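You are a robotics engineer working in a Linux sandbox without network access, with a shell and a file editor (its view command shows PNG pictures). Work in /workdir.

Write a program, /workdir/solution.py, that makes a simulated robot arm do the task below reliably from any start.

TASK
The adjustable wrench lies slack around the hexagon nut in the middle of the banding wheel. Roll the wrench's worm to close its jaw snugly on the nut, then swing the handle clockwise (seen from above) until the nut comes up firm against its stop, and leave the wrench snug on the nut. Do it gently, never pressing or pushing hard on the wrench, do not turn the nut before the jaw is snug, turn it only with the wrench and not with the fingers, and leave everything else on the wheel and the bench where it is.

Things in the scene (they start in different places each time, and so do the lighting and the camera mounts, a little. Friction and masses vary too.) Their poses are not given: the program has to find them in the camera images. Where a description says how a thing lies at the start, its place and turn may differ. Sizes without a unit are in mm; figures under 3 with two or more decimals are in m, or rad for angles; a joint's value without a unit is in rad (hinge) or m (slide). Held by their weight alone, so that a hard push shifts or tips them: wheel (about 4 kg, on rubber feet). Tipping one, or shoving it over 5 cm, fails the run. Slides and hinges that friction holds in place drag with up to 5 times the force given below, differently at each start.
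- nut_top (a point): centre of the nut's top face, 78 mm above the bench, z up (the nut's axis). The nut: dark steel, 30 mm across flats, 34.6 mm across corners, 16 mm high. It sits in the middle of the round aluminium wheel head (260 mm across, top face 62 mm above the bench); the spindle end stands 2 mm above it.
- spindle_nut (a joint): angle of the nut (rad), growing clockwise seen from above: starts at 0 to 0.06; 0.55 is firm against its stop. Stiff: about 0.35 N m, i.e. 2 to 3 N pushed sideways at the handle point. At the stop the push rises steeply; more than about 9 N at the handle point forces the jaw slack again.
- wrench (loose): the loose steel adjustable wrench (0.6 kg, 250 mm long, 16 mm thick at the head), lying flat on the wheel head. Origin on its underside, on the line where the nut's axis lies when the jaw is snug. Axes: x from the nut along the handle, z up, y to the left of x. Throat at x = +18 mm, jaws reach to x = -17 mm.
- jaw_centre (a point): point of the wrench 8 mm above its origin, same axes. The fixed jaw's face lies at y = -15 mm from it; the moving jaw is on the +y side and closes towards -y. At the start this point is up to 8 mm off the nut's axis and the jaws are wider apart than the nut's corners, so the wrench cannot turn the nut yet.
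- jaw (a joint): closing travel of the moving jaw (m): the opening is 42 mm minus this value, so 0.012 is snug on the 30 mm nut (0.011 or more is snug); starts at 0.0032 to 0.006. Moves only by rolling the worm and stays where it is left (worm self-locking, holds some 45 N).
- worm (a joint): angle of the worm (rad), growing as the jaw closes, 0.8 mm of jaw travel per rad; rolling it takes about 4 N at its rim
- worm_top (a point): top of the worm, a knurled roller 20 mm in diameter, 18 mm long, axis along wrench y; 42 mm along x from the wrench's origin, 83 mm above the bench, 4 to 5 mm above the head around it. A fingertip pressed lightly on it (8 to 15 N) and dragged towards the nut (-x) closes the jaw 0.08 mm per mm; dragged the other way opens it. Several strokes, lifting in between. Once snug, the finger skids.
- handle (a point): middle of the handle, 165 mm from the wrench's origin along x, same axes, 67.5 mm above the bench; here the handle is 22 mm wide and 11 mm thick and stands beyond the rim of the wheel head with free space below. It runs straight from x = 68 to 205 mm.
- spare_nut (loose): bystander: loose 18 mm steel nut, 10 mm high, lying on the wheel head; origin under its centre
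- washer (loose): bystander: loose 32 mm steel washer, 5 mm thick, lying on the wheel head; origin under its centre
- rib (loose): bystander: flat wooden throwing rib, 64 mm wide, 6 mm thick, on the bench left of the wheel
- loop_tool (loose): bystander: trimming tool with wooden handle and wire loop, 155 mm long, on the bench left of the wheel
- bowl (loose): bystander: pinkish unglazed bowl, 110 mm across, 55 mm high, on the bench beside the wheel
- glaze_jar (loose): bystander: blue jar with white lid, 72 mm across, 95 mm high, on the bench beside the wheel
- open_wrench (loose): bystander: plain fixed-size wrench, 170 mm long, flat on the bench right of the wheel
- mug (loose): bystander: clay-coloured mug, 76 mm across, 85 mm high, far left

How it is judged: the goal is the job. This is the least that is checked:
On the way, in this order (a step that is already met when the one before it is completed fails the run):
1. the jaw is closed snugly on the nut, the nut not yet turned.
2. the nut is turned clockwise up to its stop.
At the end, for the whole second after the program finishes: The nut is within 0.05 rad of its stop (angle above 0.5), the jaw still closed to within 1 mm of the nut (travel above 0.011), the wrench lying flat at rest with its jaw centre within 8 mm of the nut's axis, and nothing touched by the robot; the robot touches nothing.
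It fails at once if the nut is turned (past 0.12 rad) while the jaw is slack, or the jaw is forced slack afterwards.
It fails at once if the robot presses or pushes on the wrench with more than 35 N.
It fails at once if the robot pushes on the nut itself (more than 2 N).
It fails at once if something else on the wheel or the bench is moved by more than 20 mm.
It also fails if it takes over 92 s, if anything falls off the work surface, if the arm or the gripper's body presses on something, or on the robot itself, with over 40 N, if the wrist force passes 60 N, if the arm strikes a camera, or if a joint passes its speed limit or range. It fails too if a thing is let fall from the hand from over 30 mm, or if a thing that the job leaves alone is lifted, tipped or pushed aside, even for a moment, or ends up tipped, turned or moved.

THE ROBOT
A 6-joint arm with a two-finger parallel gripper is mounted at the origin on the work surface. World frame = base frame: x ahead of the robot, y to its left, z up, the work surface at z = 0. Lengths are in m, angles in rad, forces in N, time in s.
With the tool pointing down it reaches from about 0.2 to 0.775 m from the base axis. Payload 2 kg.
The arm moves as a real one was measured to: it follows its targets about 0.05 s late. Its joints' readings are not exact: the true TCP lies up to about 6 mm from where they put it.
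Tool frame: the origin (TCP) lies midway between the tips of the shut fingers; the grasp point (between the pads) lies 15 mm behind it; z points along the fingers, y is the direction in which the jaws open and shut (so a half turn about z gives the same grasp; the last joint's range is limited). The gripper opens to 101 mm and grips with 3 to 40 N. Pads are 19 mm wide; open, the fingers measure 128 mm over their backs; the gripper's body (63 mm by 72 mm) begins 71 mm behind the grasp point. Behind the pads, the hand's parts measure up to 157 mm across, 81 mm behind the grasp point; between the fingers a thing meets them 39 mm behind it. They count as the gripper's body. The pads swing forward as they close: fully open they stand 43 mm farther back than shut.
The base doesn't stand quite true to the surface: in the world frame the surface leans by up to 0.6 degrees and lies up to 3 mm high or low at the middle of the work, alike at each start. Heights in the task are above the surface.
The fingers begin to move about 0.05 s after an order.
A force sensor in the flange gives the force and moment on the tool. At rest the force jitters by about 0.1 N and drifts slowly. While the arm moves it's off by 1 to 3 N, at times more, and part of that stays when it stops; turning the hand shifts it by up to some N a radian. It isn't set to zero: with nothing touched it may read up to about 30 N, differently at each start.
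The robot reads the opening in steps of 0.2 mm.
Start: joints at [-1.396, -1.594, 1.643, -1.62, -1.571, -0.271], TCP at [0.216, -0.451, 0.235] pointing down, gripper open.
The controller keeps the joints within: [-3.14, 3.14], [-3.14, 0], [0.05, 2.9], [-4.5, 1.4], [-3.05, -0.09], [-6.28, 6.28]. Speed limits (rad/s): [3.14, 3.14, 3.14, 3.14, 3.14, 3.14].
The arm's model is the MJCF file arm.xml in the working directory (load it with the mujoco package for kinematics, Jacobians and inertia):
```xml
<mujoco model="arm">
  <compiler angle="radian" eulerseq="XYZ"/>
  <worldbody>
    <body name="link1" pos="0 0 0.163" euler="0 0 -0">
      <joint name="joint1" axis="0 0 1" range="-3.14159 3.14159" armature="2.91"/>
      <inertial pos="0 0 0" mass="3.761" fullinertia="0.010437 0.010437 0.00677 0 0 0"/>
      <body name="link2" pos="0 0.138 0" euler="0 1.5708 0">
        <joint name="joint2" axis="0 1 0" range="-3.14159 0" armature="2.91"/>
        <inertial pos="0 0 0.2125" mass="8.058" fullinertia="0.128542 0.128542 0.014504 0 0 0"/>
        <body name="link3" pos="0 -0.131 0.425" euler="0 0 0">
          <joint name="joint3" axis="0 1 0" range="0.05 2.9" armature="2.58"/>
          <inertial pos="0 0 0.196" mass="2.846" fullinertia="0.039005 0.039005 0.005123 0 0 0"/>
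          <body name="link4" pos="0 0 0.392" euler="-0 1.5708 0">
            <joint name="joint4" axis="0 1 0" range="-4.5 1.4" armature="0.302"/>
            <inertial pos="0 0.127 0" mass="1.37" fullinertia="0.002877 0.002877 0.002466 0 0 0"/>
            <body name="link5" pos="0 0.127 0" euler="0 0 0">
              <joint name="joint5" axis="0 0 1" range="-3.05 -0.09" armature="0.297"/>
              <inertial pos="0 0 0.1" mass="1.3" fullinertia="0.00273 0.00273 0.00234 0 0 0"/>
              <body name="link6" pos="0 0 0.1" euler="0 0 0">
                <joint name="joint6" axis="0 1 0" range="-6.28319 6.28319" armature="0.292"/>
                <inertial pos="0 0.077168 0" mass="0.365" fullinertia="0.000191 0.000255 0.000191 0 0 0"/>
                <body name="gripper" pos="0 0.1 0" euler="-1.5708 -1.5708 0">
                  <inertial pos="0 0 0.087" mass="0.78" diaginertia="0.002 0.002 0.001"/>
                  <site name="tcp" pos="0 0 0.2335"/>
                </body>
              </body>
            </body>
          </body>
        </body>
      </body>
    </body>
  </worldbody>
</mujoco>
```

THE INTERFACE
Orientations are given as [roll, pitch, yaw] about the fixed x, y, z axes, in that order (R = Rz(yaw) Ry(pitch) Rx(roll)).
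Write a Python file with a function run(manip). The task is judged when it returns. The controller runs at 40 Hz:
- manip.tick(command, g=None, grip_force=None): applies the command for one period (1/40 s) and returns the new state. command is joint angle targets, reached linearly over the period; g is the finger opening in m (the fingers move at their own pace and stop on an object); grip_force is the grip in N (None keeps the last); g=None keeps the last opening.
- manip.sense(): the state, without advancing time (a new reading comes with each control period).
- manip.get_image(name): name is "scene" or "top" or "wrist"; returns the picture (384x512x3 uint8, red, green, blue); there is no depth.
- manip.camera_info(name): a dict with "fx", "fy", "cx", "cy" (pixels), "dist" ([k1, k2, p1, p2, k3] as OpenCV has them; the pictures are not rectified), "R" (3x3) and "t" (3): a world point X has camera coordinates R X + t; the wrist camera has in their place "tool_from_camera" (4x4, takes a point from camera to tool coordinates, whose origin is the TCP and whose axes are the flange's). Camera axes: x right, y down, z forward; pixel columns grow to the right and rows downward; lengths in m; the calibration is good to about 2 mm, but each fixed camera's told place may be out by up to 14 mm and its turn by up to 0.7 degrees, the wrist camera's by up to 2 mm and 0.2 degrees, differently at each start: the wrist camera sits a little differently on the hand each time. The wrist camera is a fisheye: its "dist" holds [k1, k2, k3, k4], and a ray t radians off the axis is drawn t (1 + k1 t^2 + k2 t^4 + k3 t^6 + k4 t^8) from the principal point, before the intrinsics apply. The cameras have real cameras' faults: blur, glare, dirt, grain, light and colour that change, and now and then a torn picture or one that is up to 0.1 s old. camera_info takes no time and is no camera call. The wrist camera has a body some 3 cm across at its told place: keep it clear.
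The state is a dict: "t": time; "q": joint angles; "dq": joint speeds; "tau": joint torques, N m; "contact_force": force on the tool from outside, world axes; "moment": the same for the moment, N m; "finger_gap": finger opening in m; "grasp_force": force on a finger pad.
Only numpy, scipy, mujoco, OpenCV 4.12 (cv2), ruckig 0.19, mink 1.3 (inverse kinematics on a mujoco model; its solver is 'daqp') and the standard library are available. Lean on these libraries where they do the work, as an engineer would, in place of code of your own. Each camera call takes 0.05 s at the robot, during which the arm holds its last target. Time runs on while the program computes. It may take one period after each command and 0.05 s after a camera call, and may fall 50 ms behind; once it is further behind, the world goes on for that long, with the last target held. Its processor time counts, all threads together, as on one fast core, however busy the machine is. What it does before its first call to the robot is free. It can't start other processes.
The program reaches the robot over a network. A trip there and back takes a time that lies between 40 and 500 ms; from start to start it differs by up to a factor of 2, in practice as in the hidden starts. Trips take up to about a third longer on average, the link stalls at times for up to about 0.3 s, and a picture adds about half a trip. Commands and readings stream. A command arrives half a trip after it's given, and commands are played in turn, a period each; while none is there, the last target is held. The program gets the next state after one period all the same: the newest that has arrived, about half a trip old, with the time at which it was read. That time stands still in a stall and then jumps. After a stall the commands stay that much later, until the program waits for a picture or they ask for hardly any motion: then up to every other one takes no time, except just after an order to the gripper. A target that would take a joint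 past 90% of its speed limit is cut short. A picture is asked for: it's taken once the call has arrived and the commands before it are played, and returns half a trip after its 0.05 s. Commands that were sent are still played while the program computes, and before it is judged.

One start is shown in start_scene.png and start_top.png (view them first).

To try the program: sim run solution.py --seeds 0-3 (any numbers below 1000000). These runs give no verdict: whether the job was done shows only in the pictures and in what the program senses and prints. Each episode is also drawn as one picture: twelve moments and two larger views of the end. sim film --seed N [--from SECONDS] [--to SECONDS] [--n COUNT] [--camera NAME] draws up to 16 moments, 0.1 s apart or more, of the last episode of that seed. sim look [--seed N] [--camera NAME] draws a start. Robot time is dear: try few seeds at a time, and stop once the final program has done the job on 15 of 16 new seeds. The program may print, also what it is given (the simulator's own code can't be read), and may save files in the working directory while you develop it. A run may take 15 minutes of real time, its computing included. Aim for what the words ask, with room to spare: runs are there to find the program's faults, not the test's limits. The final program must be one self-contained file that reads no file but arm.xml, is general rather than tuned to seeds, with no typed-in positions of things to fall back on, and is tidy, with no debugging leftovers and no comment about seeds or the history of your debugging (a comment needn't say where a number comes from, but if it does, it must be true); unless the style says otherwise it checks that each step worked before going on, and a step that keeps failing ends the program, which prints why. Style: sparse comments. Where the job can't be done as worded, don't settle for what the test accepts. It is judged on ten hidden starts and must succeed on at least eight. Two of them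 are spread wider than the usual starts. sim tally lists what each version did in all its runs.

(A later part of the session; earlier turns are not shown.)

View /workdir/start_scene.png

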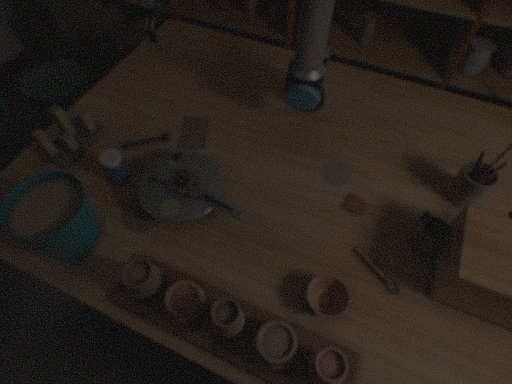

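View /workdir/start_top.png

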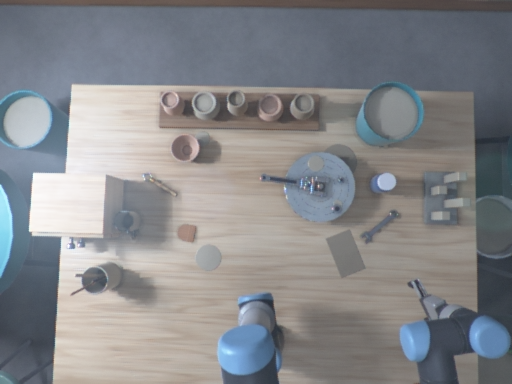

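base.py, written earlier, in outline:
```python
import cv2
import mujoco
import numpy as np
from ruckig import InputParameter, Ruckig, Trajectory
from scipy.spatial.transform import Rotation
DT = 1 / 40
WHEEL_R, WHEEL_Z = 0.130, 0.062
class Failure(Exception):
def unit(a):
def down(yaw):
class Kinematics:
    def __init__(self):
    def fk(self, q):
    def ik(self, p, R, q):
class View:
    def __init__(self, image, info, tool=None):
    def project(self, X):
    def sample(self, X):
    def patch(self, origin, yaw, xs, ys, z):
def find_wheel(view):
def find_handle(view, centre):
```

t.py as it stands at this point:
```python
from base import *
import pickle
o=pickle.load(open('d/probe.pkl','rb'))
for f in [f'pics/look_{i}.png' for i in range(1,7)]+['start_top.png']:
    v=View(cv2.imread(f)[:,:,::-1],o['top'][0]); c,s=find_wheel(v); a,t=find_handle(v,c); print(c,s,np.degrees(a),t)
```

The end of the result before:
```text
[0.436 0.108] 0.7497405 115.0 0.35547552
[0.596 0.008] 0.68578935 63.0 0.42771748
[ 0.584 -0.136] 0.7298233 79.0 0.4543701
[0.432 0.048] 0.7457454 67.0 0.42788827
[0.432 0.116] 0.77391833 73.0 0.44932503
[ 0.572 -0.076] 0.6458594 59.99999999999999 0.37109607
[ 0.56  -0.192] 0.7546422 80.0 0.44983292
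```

```bash
cd /workdir; cat > arm.py <<'E'

class Arm:
    def __init__(self, manip):
        self.manip, self.kin = manip, Kinematics()
        self.state = manip.sense()
        self.q = np.array(self.state["q"])
        self.p, self.R = self.kin.fk(self.q)
        self.gap, self.grip = None, None
        self.log = []

    def tick(self):
        self.state = s = self.manip.tick(self.q, g=self.gap, grip_force=self.grip)
        self.log.append(np.r_[s['t'], self.p, self.kin.fk(s['q'])[0], s['contact_force'], s['moment'], s['finger_gap'], s['grasp_force']])

    def command(self, p, R=None):
        self.p, self.R = np.array(p), self.R if R is None else R
        self.q = self.kin.ik(self.p, self.R, self.q)
        self.tick()

    def hold(self, seconds):
        for _ in range(round(seconds / DT)):
            self.tick()

    def move(self, p, R=None, speed=0.25, accel=0.8):
        p0, R0 = self.p, self.R
        turn = Rotation.from_matrix((R0 if R is None else R) @ R0.T).as_rotvec()
        length = max(np.linalg.norm(p - p0), 0.25 * np.linalg.norm(turn), 1e-6)
        limits, path = InputParameter(1), Trajectory(1)
        limits.current_position, limits.target_position = [0.0], [length]
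        limits.max_velocity, limits.max_acceleration, limits.max_jerk = [speed], [accel], [10 * accel]
        Ruckig(1).calculate(limits, path)
        for i in range(int(path.duration / DT) + 1):
            s = path.at_time(min((i + 1) * DT, path.duration))[0][0] / length
            self.command(p0 + s * (p - p0), Rotation.from_rotvec(s * turn).as_matrix() @ R0)

    def settle(self):
        for _ in range(80):
            self.tick()
            if np.abs(self.state["q"] - self.q).max() < 5e-4 and np.abs(self.state["dq"]).max() < 0.006:
                return

    def look(self):
        image = self.manip.get_image("wrist")
        self.tick()
        return View(image, self.manip.camera_info("wrist"), self.kin.fk(self.state["q"]))
E
cat > e1.py <<'E'
import pickle,time
def run(m):
    np.set_printoptions(precision=4,suppress=True)
    arm=Arm(m); top=View(m.get_image('top'),m.camera_info('top'))
    c,s=find_wheel(top); a,_=find_handle(top,c); print(c,a)
    arm.gap=0.0
    R=down(a+np.pi); out=dict(c=c,a=a,views=[],top=top.__dict__)
    def shot():
        arm.settle(); print(arm.state['t'],arm.kin.fk(arm.state['q'])[0]-arm.p,arm.state['contact_force']); out['views'].append(arm.look().__dict__)
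    arm.move(np.r_[c+0.12*unit(a),0.2],R); shot()
    arm.move(np.r_[c+0.12*unit(a),0.11],R); shot()
    arm.move(np.r_[c+0.045*unit(a),0.11],R); shot()
    arm.move(np.r_[c+0.17*unit(a),0.11],R); shot()
    Rt=R@Rotation.from_rotvec([0,-0.5,0]).as_matrix()
    if (Rt@[0.095,0,-0.174])[2]>0.174: Rt=R@Rotation.from_rotvec([0,0.5,0]).as_matrix()
    arm.move(np.r_[c+0.19*unit(a),0.11],Rt); shot()
    arm.move(np.r_[c+0.12*unit(a),0.13],R)
    arm.move(np.r_[c+0.07*unit(a)+0.08*unit(a+np.pi/2),0.11],down(a+np.pi/2+np.pi)); shot()
    out['log']=np.array(arm.log)
    pickle.dump(out,open('d/e1_%d.pkl'%(time.time()%1e5),'wb'))
E
cat base.py arm.py e1.py > x.py; sim run x.py --seeds 1-2; ls d
```

```text
seed 1: ran (12.34 s)
  peaks (forces smoothed over 0.04 s; joint_speed as a share of its limit): {'wrist_N': 0.96, 'joint_speed': 0.36}
  printed:
    [0.436 0.108] 2.007128639793479
    3.35 [-0.      0.0001 -0.0001] [ 0.6411 -6.4223 -2.6799]
    4.4 [-0.0001 -0.     -0.0002] [ 0.6489 -6.0558 -2.6188]
    5.35 [ 0.0001 -0.0002 -0.    ] [ 0.9056 -6.0966 -2.858 ]
    6.4917 [-0.0001  0.0002  0.    ] [ 1.11   -6.1928 -3.0256]
    7.6667 [ 0.0001 -0.0001 -0.0001] [ 1.8311 -7.8218 -6.2483]
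    10.8417 [-0. -0.  0.] [ 2.4985  2.4838 -2.6975]
seed 2: ran (12.33 s)
  peaks (forces smoothed over 0.04 s; joint_speed as a share of its limit): {'wrist_N': 0.96, 'joint_speed': 0.32}
  printed:
    [ 0.616 -0.008] 1.117010721276371
    3.4417 [ 0.0001  0.0002 -0.0002] [-1.5208 -3.7023 -9.1678]
    4.4583 [-0.0001 -0.     -0.0003] [-1.5707 -3.3784 -8.7282]
    5.4 [-0.     -0.0002  0.0001] [-2.0378 -3.4286 -9.1168]
    6.5417 [ 0.      0.0002 -0.0001] [-1.9222 -3.9313 -9.3597]
    7.7083 [-0.     -0.0002 -0.0001] [ -2.1009  -4.0298 -10.47  ]
    10.85 [-0.  0.  0.] [ 0.1719 -1.2516 -9.2431]
seed 1 drawn, picture: /workdir/pics/film_3_1.png
seed 2 drawn, picture: /workdir/pics/film_3_2.png
2 run
e1_13758.pkl
probe.pkl
```

```bash
cd /workdir; cat > tools.py <<'E'
from base import *
import pickle
np.set_printoptions(precision=4,suppress=True,linewidth=160)
def V(d):
    v=View.__new__(View); v.__dict__.update(d); return v
def show(p): return np.clip(p[...,::-1],0,255).astype(np.uint8)
E
cat > t.py <<'E'
from tools import *
import glob
o=pickle.load(open(glob.glob('d/e1*')[0],'rb')); print(o['c'])
vs=[V(d) for d in o['views']]
cv2.imwrite('m.png',np.vstack([np.hstack([show(v.image) for v in vs[i:i+3]]) for i in (0,3)]))
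P=[show(v.patch(o['c'],o['a'],np.arange(-.06,.23,.0004),np.arange(-.06,.06,.0004),.078)) for v in vs]
cv2.imwrite('n.png',np.hstack(P))
E
python t.py
```

View /workdir/m.png

View /workdir/n.png

```text
[0.436 0.108]
```

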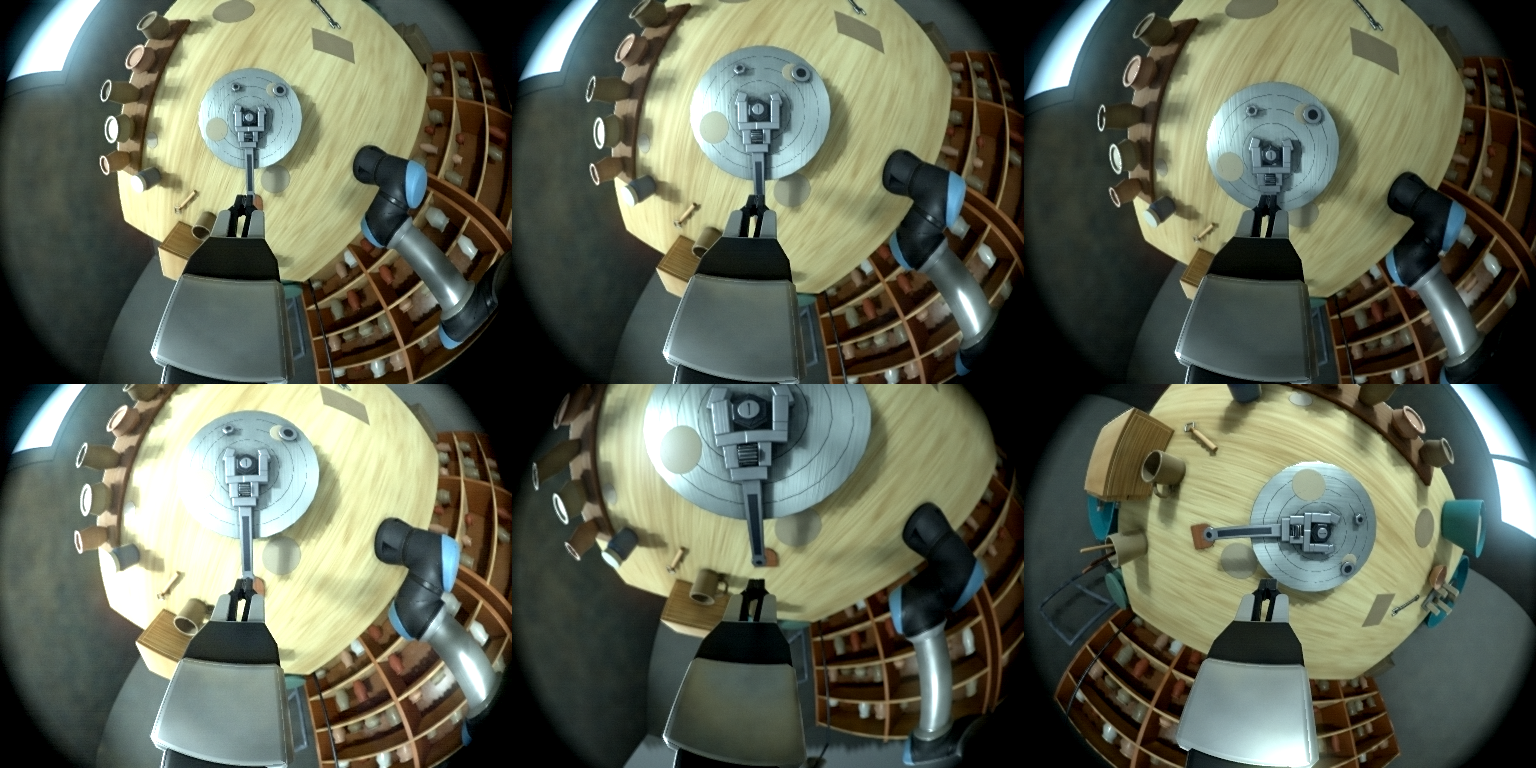

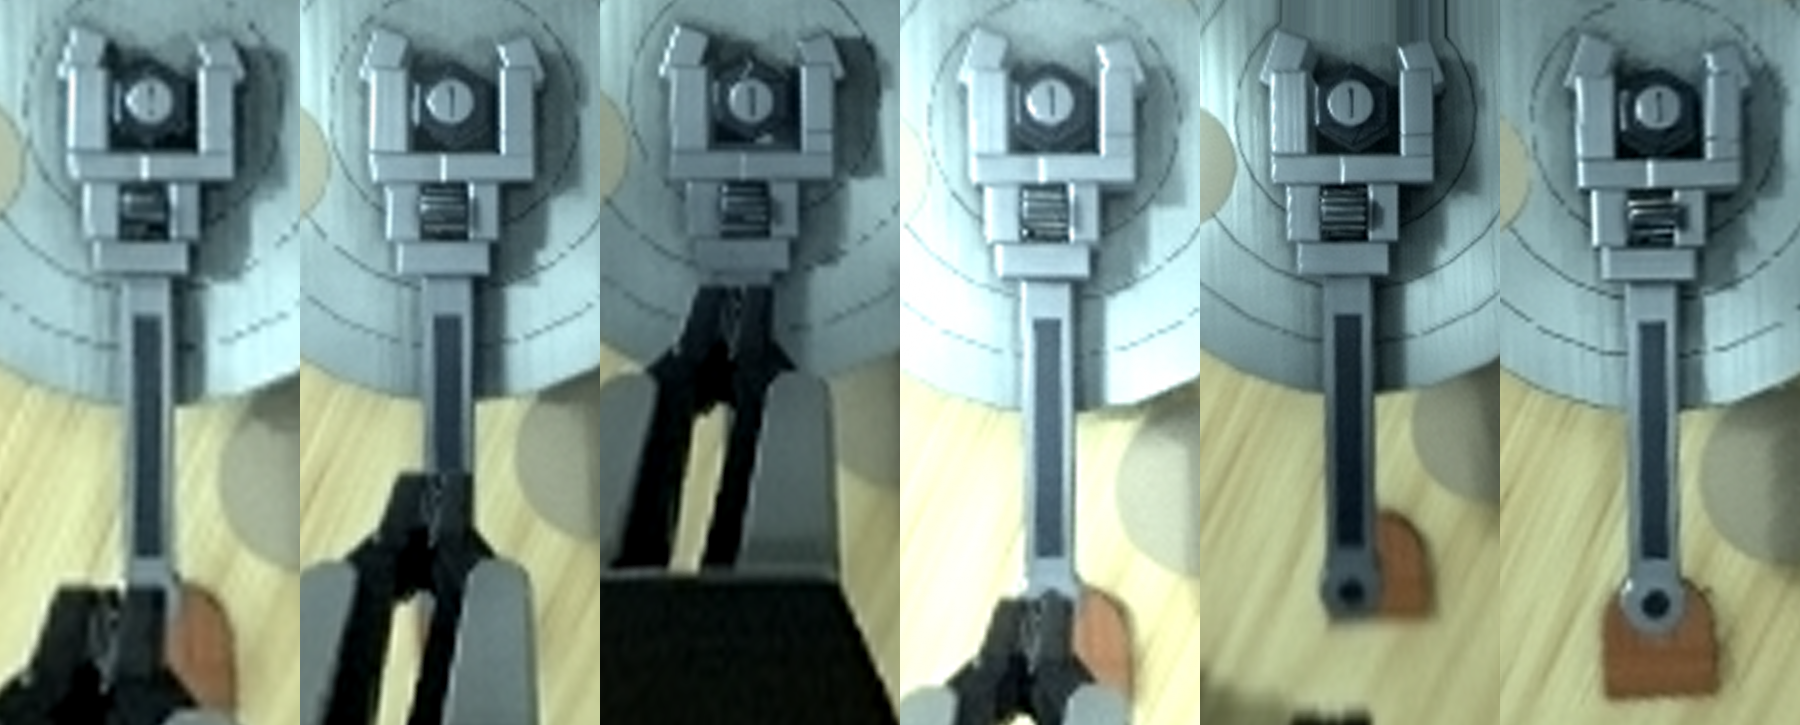

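```bash
cd /workdir; cat > t.py <<'E'
from tools import *
import glob
o=pickle.load(open(glob.glob('d/e1*')[0],'rb')); print(o['c'])
vs=[V(d) for d in o['views']]
a=o['a']; c=o['c']-0.0195*unit(a)-0.003*unit(a+np.pi/2)
P=[]
for i in (1,2,4,5):
    p=show(vs[i].patch(c,a,np.arange(-.04,.1,.0002),np.arange(-.045,.045,.0002),.078))
    p=(255*(p/255.)**.7).astype(np.uint8)
    for x in range(-40,100,10):
        cv2.line(p,(0,(x+40)*5),(12,(x+40)*5),(0,0,255)); cv2.putText(p,str(x),(12,(x+40)*5+4),0,.4,(0,0,255))
        for y in range(-40,50,10): cv2.circle(p,((y+45)*5,(x+40)*5),1,(0,0,255),-1)
    P.append(p)
cv2.imwrite('n.png',np.hstack(P))
E
python t.py
```

View /workdir/n.png

```text
[0.436 0.108]
```

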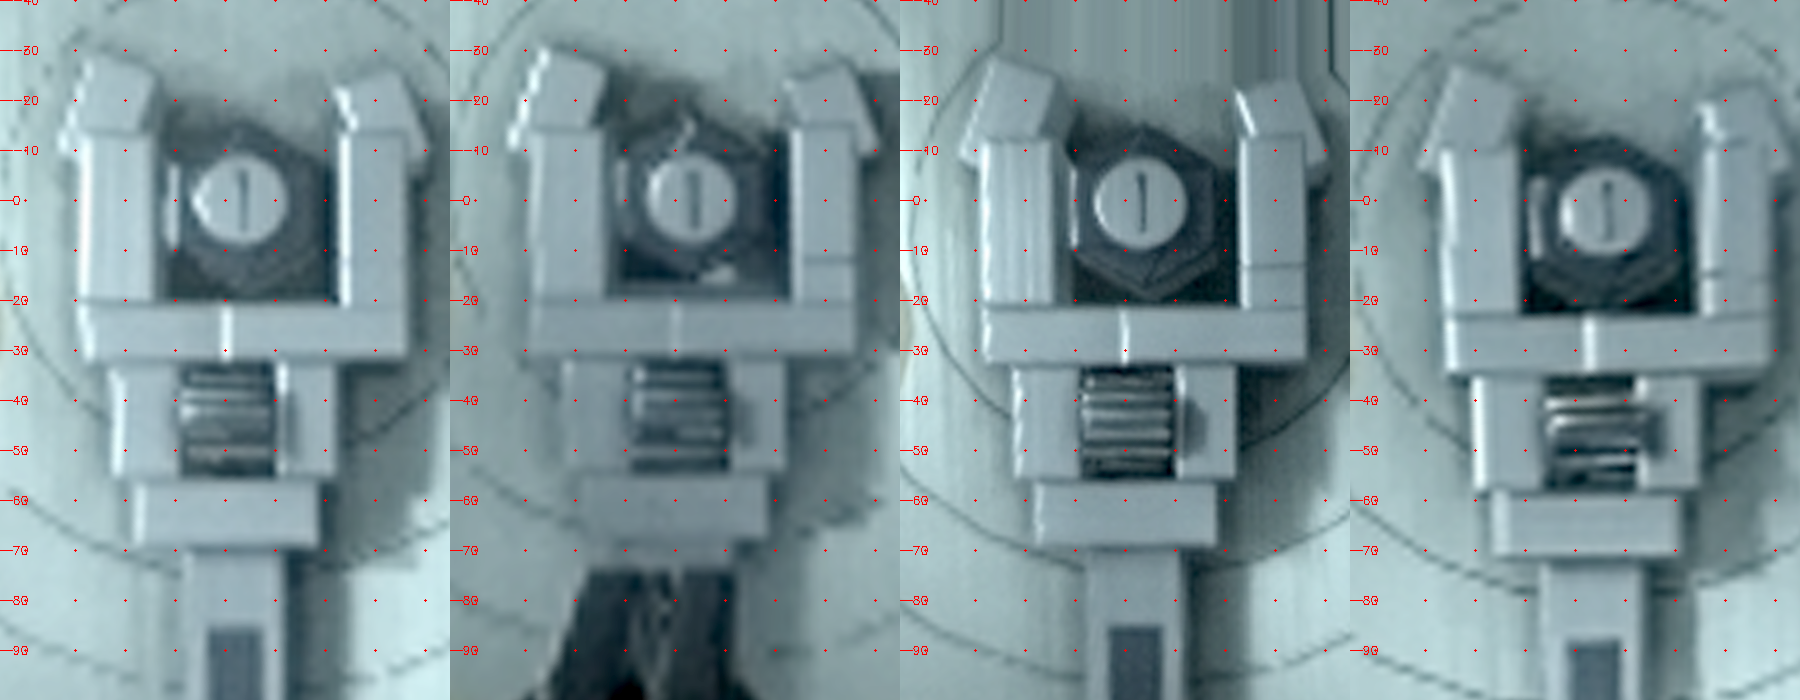

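```bash
cd /workdir; cat > vis.py <<'E'

def log_grey(patch):
    return np.log(np.maximum(patch.mean(-1), 0) + 12)


def peak(xs, values):
    """Place of the largest value, refined by a parabola."""
    i = int(np.clip(values.argmax(), 1, len(xs) - 2))
    a, b, c = values[i - 1:i + 2]
    return xs[i] + (xs[1] - xs[0]) * np.clip(0.5 * (a - c) / min(a - 2 * b + c, -1e-9), -1, 1)


def fit_rim(view, centre):
    """Centre of the wheel, and how far its top lies above its nominal height."""
    angles, offsets = np.radians(np.arange(0, 360, 2.0)), np.arange(-0.014, 0.014, 0.0005)
    e, rise = unit(angles).T, 0.0
    eye = -view.R.T @ view.t
    for _ in range(3):
        xy = centre + (WHEEL_R + offsets)[None, :, None] * e[:, None]
        im = np.log(np.maximum(view.sample(np.dstack([xy, np.full(xy.shape[:2], WHEEL_Z + rise)])), 0) + 10)
        slope = np.gradient(cv2.GaussianBlur(im[..., 0] - im[..., 2], (0, 0), 1.5), axis=1)
        found = np.array([peak(offsets, row) for row in slope])
        A = np.c_[e, np.ones(len(e))]
        x = least_squares(lambda x: A @ x - found, np.zeros(3), loss="cauchy", f_scale=0.001).x
        scale = WHEEL_R / (WHEEL_R + x[2])
        centre = eye[:2] + (centre + x[:2] - eye[:2]) * scale
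        rise += (eye[2] - WHEEL_Z - rise) * (1 - scale)
    return centre, rise, np.mean(np.abs(A @ x - found) < 0.002)


# Dark-to-bright edges on the wrench's top, in mm: start, end, direction towards the bright side.
EDGES = [((18, -12), (18, 12), (1, 0)), ((-6, -15), (16, -15), (0, -1)),
         ((30.5, -8), (30.5, 8), (-1, 0)), ((53.5, -8), (53.5, 8), (1, 0)),
         ((32, -9.5), (52, -9.5), (0, -1)), ((32, 9.5), (52, 9.5), (0, 1)),
         ((83, -4), (83, 4), (-1, 0)), ((86, -5.5), (145, -5.5), (0, -1)), ((86, 5.5), (145, 5.5), (0, 1))]


def fit_wrench(view, origin, yaw, rise):
    step = 0.0005
    xs, ys = np.arange(-0.03, 0.17, step), np.arange(-0.06, 0.06, step)
    z = np.where(xs < 0.07, HEAD_Z, HANDLE_Z)[:, None] + rise
    im = cv2.GaussianBlur(log_grey(view.patch(origin, yaw, xs, ys, z)), (0, 0), 1.5)
    slope = np.tanh(np.dstack(np.gradient(im)) / 0.12).astype(np.float32)
    runs = [np.linspace(a, b, int(np.hypot(*np.subtract(a, b)) / 2.5) + 1) for a, b, _ in EDGES]
    normals = np.concatenate([np.tile(edge[2], (len(run), 1)) for edge, run in zip(EDGES, runs)])
    points = np.concatenate(runs) @ [1e-3, 1e-3j]
    pivot, best = 0.06, np.zeros(3)
    for span, count in (([0.012, 0.016, 0.18], 21), ([0.0016, 0.0016, 0.018], 9), ([0.0004, 0.0004, 0.005], 9)):
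        grid = np.stack(np.meshgrid(*[np.linspace(-s, s, count) for s in span]), -1).reshape(-1, 3) + best
        at = (points - pivot) * np.exp(1j * grid[:, 2:]) + pivot + grid[:, :1] + 1j * grid[:, 1:2]
        seen = cv2.remap(slope, np.float32((at.imag - ys[0]) / step), np.float32((at.real - xs[0]) / step), cv2.INTER_LINEAR)
        score = (seen * normals).sum(-1).mean(1)
        best = grid[score.argmax()]
    at = origin + (pivot + best[0]) * unit(yaw) + best[1] * unit(yaw + np.pi / 2)
    return at - pivot * unit(yaw + best[2]), yaw + best[2], score.max()


def fit_opening(view, origin, yaw, rise):
    ys = np.arange(-0.025, 0.033, 0.00025)
    row = view.patch(origin, yaw, np.arange(0.009, 0.0161, 0.001), ys, HEAD_Z + rise).mean((0, 2))
    slope = np.gradient(gaussian_filter1d(row, 2))
    fixed, moving = np.abs(ys + 0.015) < 0.003, (ys > 0.012) & (ys < 0.028)
    return peak(ys[moving], slope[moving]), peak(ys[fixed], -slope[fixed])


def fit_spindle(view, centre, yaw, rise):
    step = 0.0005
    xs = np.arange(-0.022, 0.0221, step)
    im = log_grey(view.patch(centre, yaw, xs, xs, 0.080 + rise))
    r = np.hypot(xs[20:-20, None], xs[None, 20:-20])
    disc = 1.0 * ((r > 0.006) & (r < 0.009)), 1.0 * ((r > 0.009) & (r < 0.012))
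    score = cv2.matchTemplate(np.float32(im), np.float32(disc[0] / disc[0].sum() - disc[1] / disc[1].sum()), cv2.TM_CCORR)
    i, j = np.unravel_index(score.argmax(), score.shape)
    shifts = xs[24:-24]
    centre = centre + peak(shifts, score[:, j]) * unit(yaw) + peak(shifts, score[i]) * unit(yaw + np.pi / 2)
    angles = yaw + np.arange(-0.4, 0.4, 0.02)
    dark = [-log_grey(view.patch(centre, a, np.arange(-0.006, 0.0061, step), np.array([-0.0015,0,0.0015]), 0.080 + rise)).mean(0)@[-.5,1,-.5] for a in angles]
    return centre, peak(angles, gaussian_filter1d(np.array(dark),2)), score.max()
E
sed -i 's/^from scipy.spatial.*/from scipy.ndimage import gaussian_filter1d\nfrom scipy.optimize import least_squares\n&/; s/^WHEEL_R, WHEEL_Z.*/&\nHEAD_Z, HANDLE_Z, WORM_Z = 0.078, 0.073, 0.083/' base.py
sed -i 's/^from base import \*/exec(open("base.py").read()+open("vis.py").read())/' tools.py
cat > t.py <<'E'
from tools import *
import glob,time
o=pickle.load(open(glob.glob('d/e1*')[0],'rb')); print(o['c'])
vs=[V(d) for d in o['views']]
for v in vs:
    t=time.time()
    c,_=find_wheel(v)
    c,r,q=fit_rim(v,c); w=fit_wrench(v,c,o['a'],r)
    print(c,round(r,4),round(q,2),w[0],np.round(w[1:],3),np.array(fit_opening(v,*w[:2],r))*1e3,fit_spindle(v,c,w[1],r),round(time.time()-t,2))
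v=vs[5];c,r,q=fit_rim(v,c); w=fit_wrench(v,c,o['a'],r)
for v in (vs[1],vs[3],vs[5]):
  c,r,q=fit_rim(v,c); w=fit_wrench(v,c,o['a'],r)
  off=np.arange(-3,3,.1)
  res=[]
  for a,b,n in EDGES:
    P=(np.linspace(a,b,20)[:,None]+off[None,:,None]*np.array(n))*1e-3
    xy=w[0]+P[...,:1]*unit(w[1])+P[...,1:]*unit(w[1]+np.pi/2)
    im=v.sample(np.dstack([xy,np.full(xy.shape[:2],r+(.078 if a[0]<70 else .073))])).mean((0,2))
    res.append(peak(off,np.gradient(gaussian_filter1d(im,4))))
  print(np.round(res,1))
E
python t.py
```

```text
[0.436 0.108]
[0.4433 0.0902] -0.0062 0.74 [0.4467 0.0937] [2.024 0.759] [ 22.7057 -14.6541] (array([0.4451, 0.0897]), np.float64(1.9344639461626383), np.float32(0.701383)) 0.11
[0.4439 0.0912] -0.0055 0.76 [0.4464 0.0935] [2.019 0.737] [ 23.0153 -15.4449] (array([0.445 , 0.0897]), np.float64(1.8201208085164984), np.float32(0.66805893)) 0.07
[0.444  0.0915] -0.0048 0.75 [0.4455 0.0941] [2.048 0.446] [ 22.6743 -15.8991] (array([0.4444, 0.0905]), np.float64(2.186248952921666), np.float32(0.70066893)) 0.07
[0.4444 0.0908] -0.0062 0.79 [0.4475 0.0929] [2.025 0.658] [ 23.5821 -14.821 ] (array([0.4456, 0.0889]), np.float64(2.304342911906953), np.float32(0.5955568)) 0.07
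[0.4465 0.088 ] -0.0035 0.59 [0.4465 0.0942] [2.023 0.822] [ 23.5281 -14.9952] (array([0.4444, 0.0905]), np.float64(1.9918548944152727), np.float32(0.93385375)) 0.07
[0.439  0.0901] -0.0077 0.77 [0.4428 0.0939] [2.026 0.741] [ 23.183  -14.4983] (array([0.4411, 0.0893]), np.float64(1.9264980239969405), np.float32(0.8850665)) 0.07
[ 0.2  0.5  1.   1.   1.6  0.3 -2.2  0.3  0.4]
[ 0.  -0.2  0.8  1.2  1.   1.  -2.1  0.2  0.4]
[-0.2 -0.5  1.2  1.2  1.7 -0.  -2.1  0.2  0.4]
```

```bash
cd /workdir; cat > t.py <<'E'
from tools import *
import glob,time
o=pickle.load(open(glob.glob('d/e1*')[0],'rb')); print(o['c'])
vs=[V(d) for d in o['views']]
P=[]
for v in vs:
    c,_=find_wheel(v)
    c,r,q=fit_rim(v,c)
    angles, offsets = np.radians(np.arange(0, 360, .25)), np.arange(-0.014, 0.014, 0.0002)
    xy = c + (WHEEL_R + offsets)[:,None, None] * unit(angles).T[None]
    p=show(v.sample(np.dstack([xy,np.full(xy.shape[:2],.062+r)]))).copy(); p[70,::8]=(0,0,255); P.append(p)
cv2.imwrite('n.png',np.vstack(P))
E
python t.py
```

View /workdir/n.png

```text
[0.436 0.108]
```

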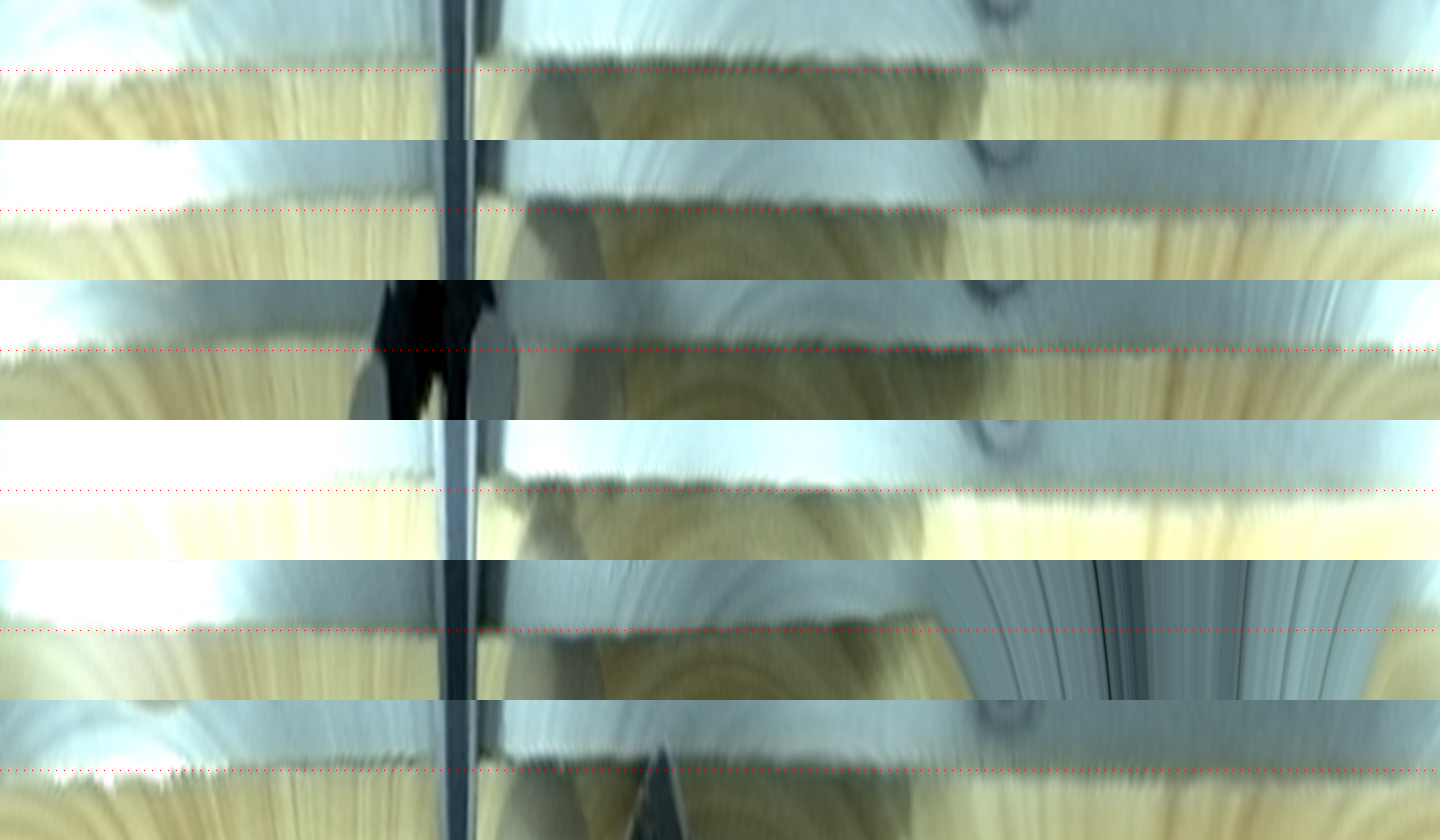

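```bash
cd /workdir; python - <<'E'
s=open('vis.py').read()
s=s.replace("((30.5, -8), (30.5, 8)","((30, -8), (30, 8)").replace("((53.5, -8), (53.5, 8)","((54, -8), (54, 8)").replace("((83, -4), (83, 4)","((85, -4), (85, 4)").replace("-9.5","-10").replace(" 9.5"," 10").replace("86,","88,")
open('vis.py','w').write(s)
E
cat > e2.py <<'E'
import pickle,time
def run(m):
    np.set_printoptions(precision=4,suppress=True)
    arm=Arm(m); top=View(m.get_image('top'),m.camera_info('top'))
    c,s=find_wheel(top); a,_=find_handle(top,c); print(c,a); name='d/e2_%d.pkl'%(c[0]*1e3)
    arm.gap=0.0; arm.grip=40
    out=dict(c=c,a=a,views=[],top=top.__dict__,marks=[])
    def shot():
        arm.hold(.25); v=arm.look(); out['views'].append(v.__dict__); return v
    def at(x,y,z): return np.r_[o+x*unit(a)+y*unit(a+np.pi/2),z]
    def F(n=8):
        f=[]
        for i in range(n): arm.tick(); f.append(arm.state['contact_force'])
        return np.mean(f,0)
    o=c
    arm.move(at(.135,0,.2),down(a+np.pi)); arm.move(at(.135,-.0167,.11))
    v=shot(); c,_=find_wheel(v); c,r,q=fit_rim(v,c); o=c
    def survey():
        nonlocal o,a
        arm.move(at(.135,-.0167,.11+r),down(a+np.pi)); v=shot()
        o,a,sc=fit_wrench(v,o,a,r); sp=fit_spindle(v,c,a,r)
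        d=o-sp[0]
        print('%.1f'%arm.state['t'],o,'yaw %.3f sc %.2f'%(a,sc),np.array(fit_opening(v,o,a,r))*1e3,'rel',np.array([d@unit(a),d@unit(a+np.pi/2)])*1e3,'slot %.3f'%sp[1])
    survey(); print('rise',r)
    arm.move(at(.042,0,.083+r+.02),down(a+np.pi)); arm.move(at(.042,0,.083+r+.008)); shot(); f0=F()
    out['marks'].append(len(arm.log))
    while arm.state['contact_force'][2]-f0[2]<4 and arm.p[2]>.083+r-.008: arm.command(arm.p-[0,0,.0015*DT])
    arm.hold(.5); print('touch',arm.p[2]-.083-r,F()-f0)
    while (F(6)-f0)[2]<10: arm.command(arm.p-[0,0,.0001]); arm.hold(.15)
    z=arm.p[2]; print(z-.083-r,F()-f0); shot()
    arm.move(arm.p+[0,0,.004])
    for k in range(9):
        arm.move(at(.049,0,z+.004),down(a+np.pi)); arm.hold(.3); out['marks'].append(len(arm.log))
        arm.move(at(.049,0,z),speed=.01); arm.hold(.3)
        arm.move(at(.035,0,z),speed=.015); arm.hold(.2)
        arm.move(arm.p+[0,0,.004]); arm.hold(.2); arm.move(arm.p+[0,0,.015])
        survey()
        arm.move(at(.049,0,z+.02),down(a+np.pi))
    out['log']=np.array(arm.log)
    pickle.dump(out,open(name,'wb'))
E
cat base.py vis.py arm.py e2.py > x.py; sim run x.py --seeds 1; ls d; python -c "import matplotlib"
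```

```text
seed 1: ran (67.37 s, 0.57 s of it while the program computed)
  peaks (forces smoothed over 0.04 s; joint_speed as a share of its limit): {'wrist_N': 30.34, 'joint_speed': 0.27}
  printed:
    [0.436 0.108] 2.007128639793479
    5.4 [0.4468 0.0936] yaw 2.024 sc 0.84 [ 23.7243 -14.7429] rel [ 2.7253 -3.3586] slot 2.404
    rise -0.005667818503376851
    touch 0.0002375000000008681 [-2.1685 -0.3203  5.7412]
    -0.00016249999999914336 [-3.8286 -0.2548 10.6991]
    20.1 [0.4489 0.0911] yaw 2.030 sc 0.79 [ 22.6009 -14.6195] rel [-0.4187 -4.264 ] slot 1.941
    25.8 [0.4489 0.0911] yaw 2.030 sc 0.74 [ 21.7943 -14.7531] rel [-0.469  -4.2783] slot 1.631
    31.4 [0.4493 0.0914] yaw 2.030 sc 0.74 [ 20.8612 -14.3589] rel [-0.4573 -4.7571] slot 1.635
    37.1 [0.4493 0.0914] yaw 2.030 sc 0.76 [ 20.2428 -14.6682] rel [-0.5054 -4.6985] slot 1.749
    42.7 [0.4485 0.0906] yaw 2.005 sc 0.78 [ 18.2523 -14.372 ] rel [-0.6789 -3.6983] slot 1.768
    48.3 [0.4471 0.0901] yaw 1.972 sc 0.75 [ 17.5831 -14.7592] rel [-0.4764 -2.2814] slot 1.936
    54.0 [0.4465 0.0895] yaw 1.947 sc 0.73 [ 16.6954 -14.6008] rel [-0.6552 -1.4635] slot 1.929
    59.6 [0.4458 0.0898] yaw 1.975 sc 0.73 [ 16.0975 -14.5923] rel [ 0.0209 -0.7107] slot 2.253
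    65.2 [0.4459 0.0895] yaw 2.003 sc 0.73 [ 15.2939 -13.6862] rel [-0.5176 -0.8473] slot 1.929
seed 1 drawn, picture: /workdir/pics/film_4_1.png
1 run
e1_13758.pkl
e2_436.pkl
probe.pkl
Traceback (most recent call last):
  File "<string>", line 1, in <module>
    import matplotlib
ModuleNotFoundError: No module named 'matplotlib'
```

```bash
cd /workdir; cat >> tools.py <<'E'
def plot(series,w=1700,h=200,lims=None,x=None):
    im=np.full((h,w,3),255,np.uint8); cols=[(0,0,220),(0,150,0),(220,0,0),(0,0,0)]
    lo,hi=lims or (min(s.min() for s in series),max(s.max() for s in series)+1e-9)
    for t in np.linspace(lo,hi,6):
        y=int((hi-t)/(hi-lo)*(h-14))+10; cv2.line(im,(0,y),(w,y),(215,215,215)); cv2.putText(im,'%.1f'%t,(0,y),0,.4,(0,0,0))
    for s,c in zip(series,cols):
        cv2.polylines(im,[np.int32(np.c_[np.linspace(40,w,len(s)),(hi-s)/(hi-lo)*(h-14)+10])],False,c,1,cv2.LINE_AA)
    return im
E
cat > t.py <<'E'
from tools import *
o=pickle.load(open('d/e2_436.pkl','rb')); L=o['log']; M=o['marks']; a=2.02
Rw=np.array([[*unit(a),0],[*unit(a+np.pi/2),0],[0,0,1]])
rows=[]
l=L[M[0]:M[1]]; f=(l[:,7:10]-L[M[0]-8:M[0],7:10].mean(0))@Rw.T
rows.append(np.hstack([plot(list(f.T),850),plot([l[:,3]*1e3,l[:,6]*1e3],850,lims=(76,80))]))
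r=[]
for m in M[1:]:
    l=L[m:m+110]; f=(l[:,7:10]-L[m-5:m,7:10].mean(0))@Rw.T
    r.append(np.vstack([plot(list(f.T),566,lims=(-10,30),h=220),plot([(l[:,1:4]-l[0,1:4])@Rw[0]*1e3,(l[:,4:7]-l[0,1:4])@Rw[0]*1e3,(l[:,6]-l[:,3])*1e4],566,h=110,lims=(-15,10))]))
for i in (0,3,6): rows.append(np.pad(np.hstack(r[i:i+3]),((0,0),(0,2),(0,0))))
cv2.imwrite('n.png',np.vstack(rows))
vs=[V(d) for d in o['views']]
P=[show(v.patch(np.array([.4459,.0895]),2.02,np.arange(-.04,.1,.0004),np.arange(-.05,.05,.0004),.073)) for v in vs]
cv2.imwrite('m.png',np.vstack([np.hstack(P[:6]),np.hstack(P[6:12])]))
E
python t.py
```

View /workdir/n.png

View /workdir/m.png

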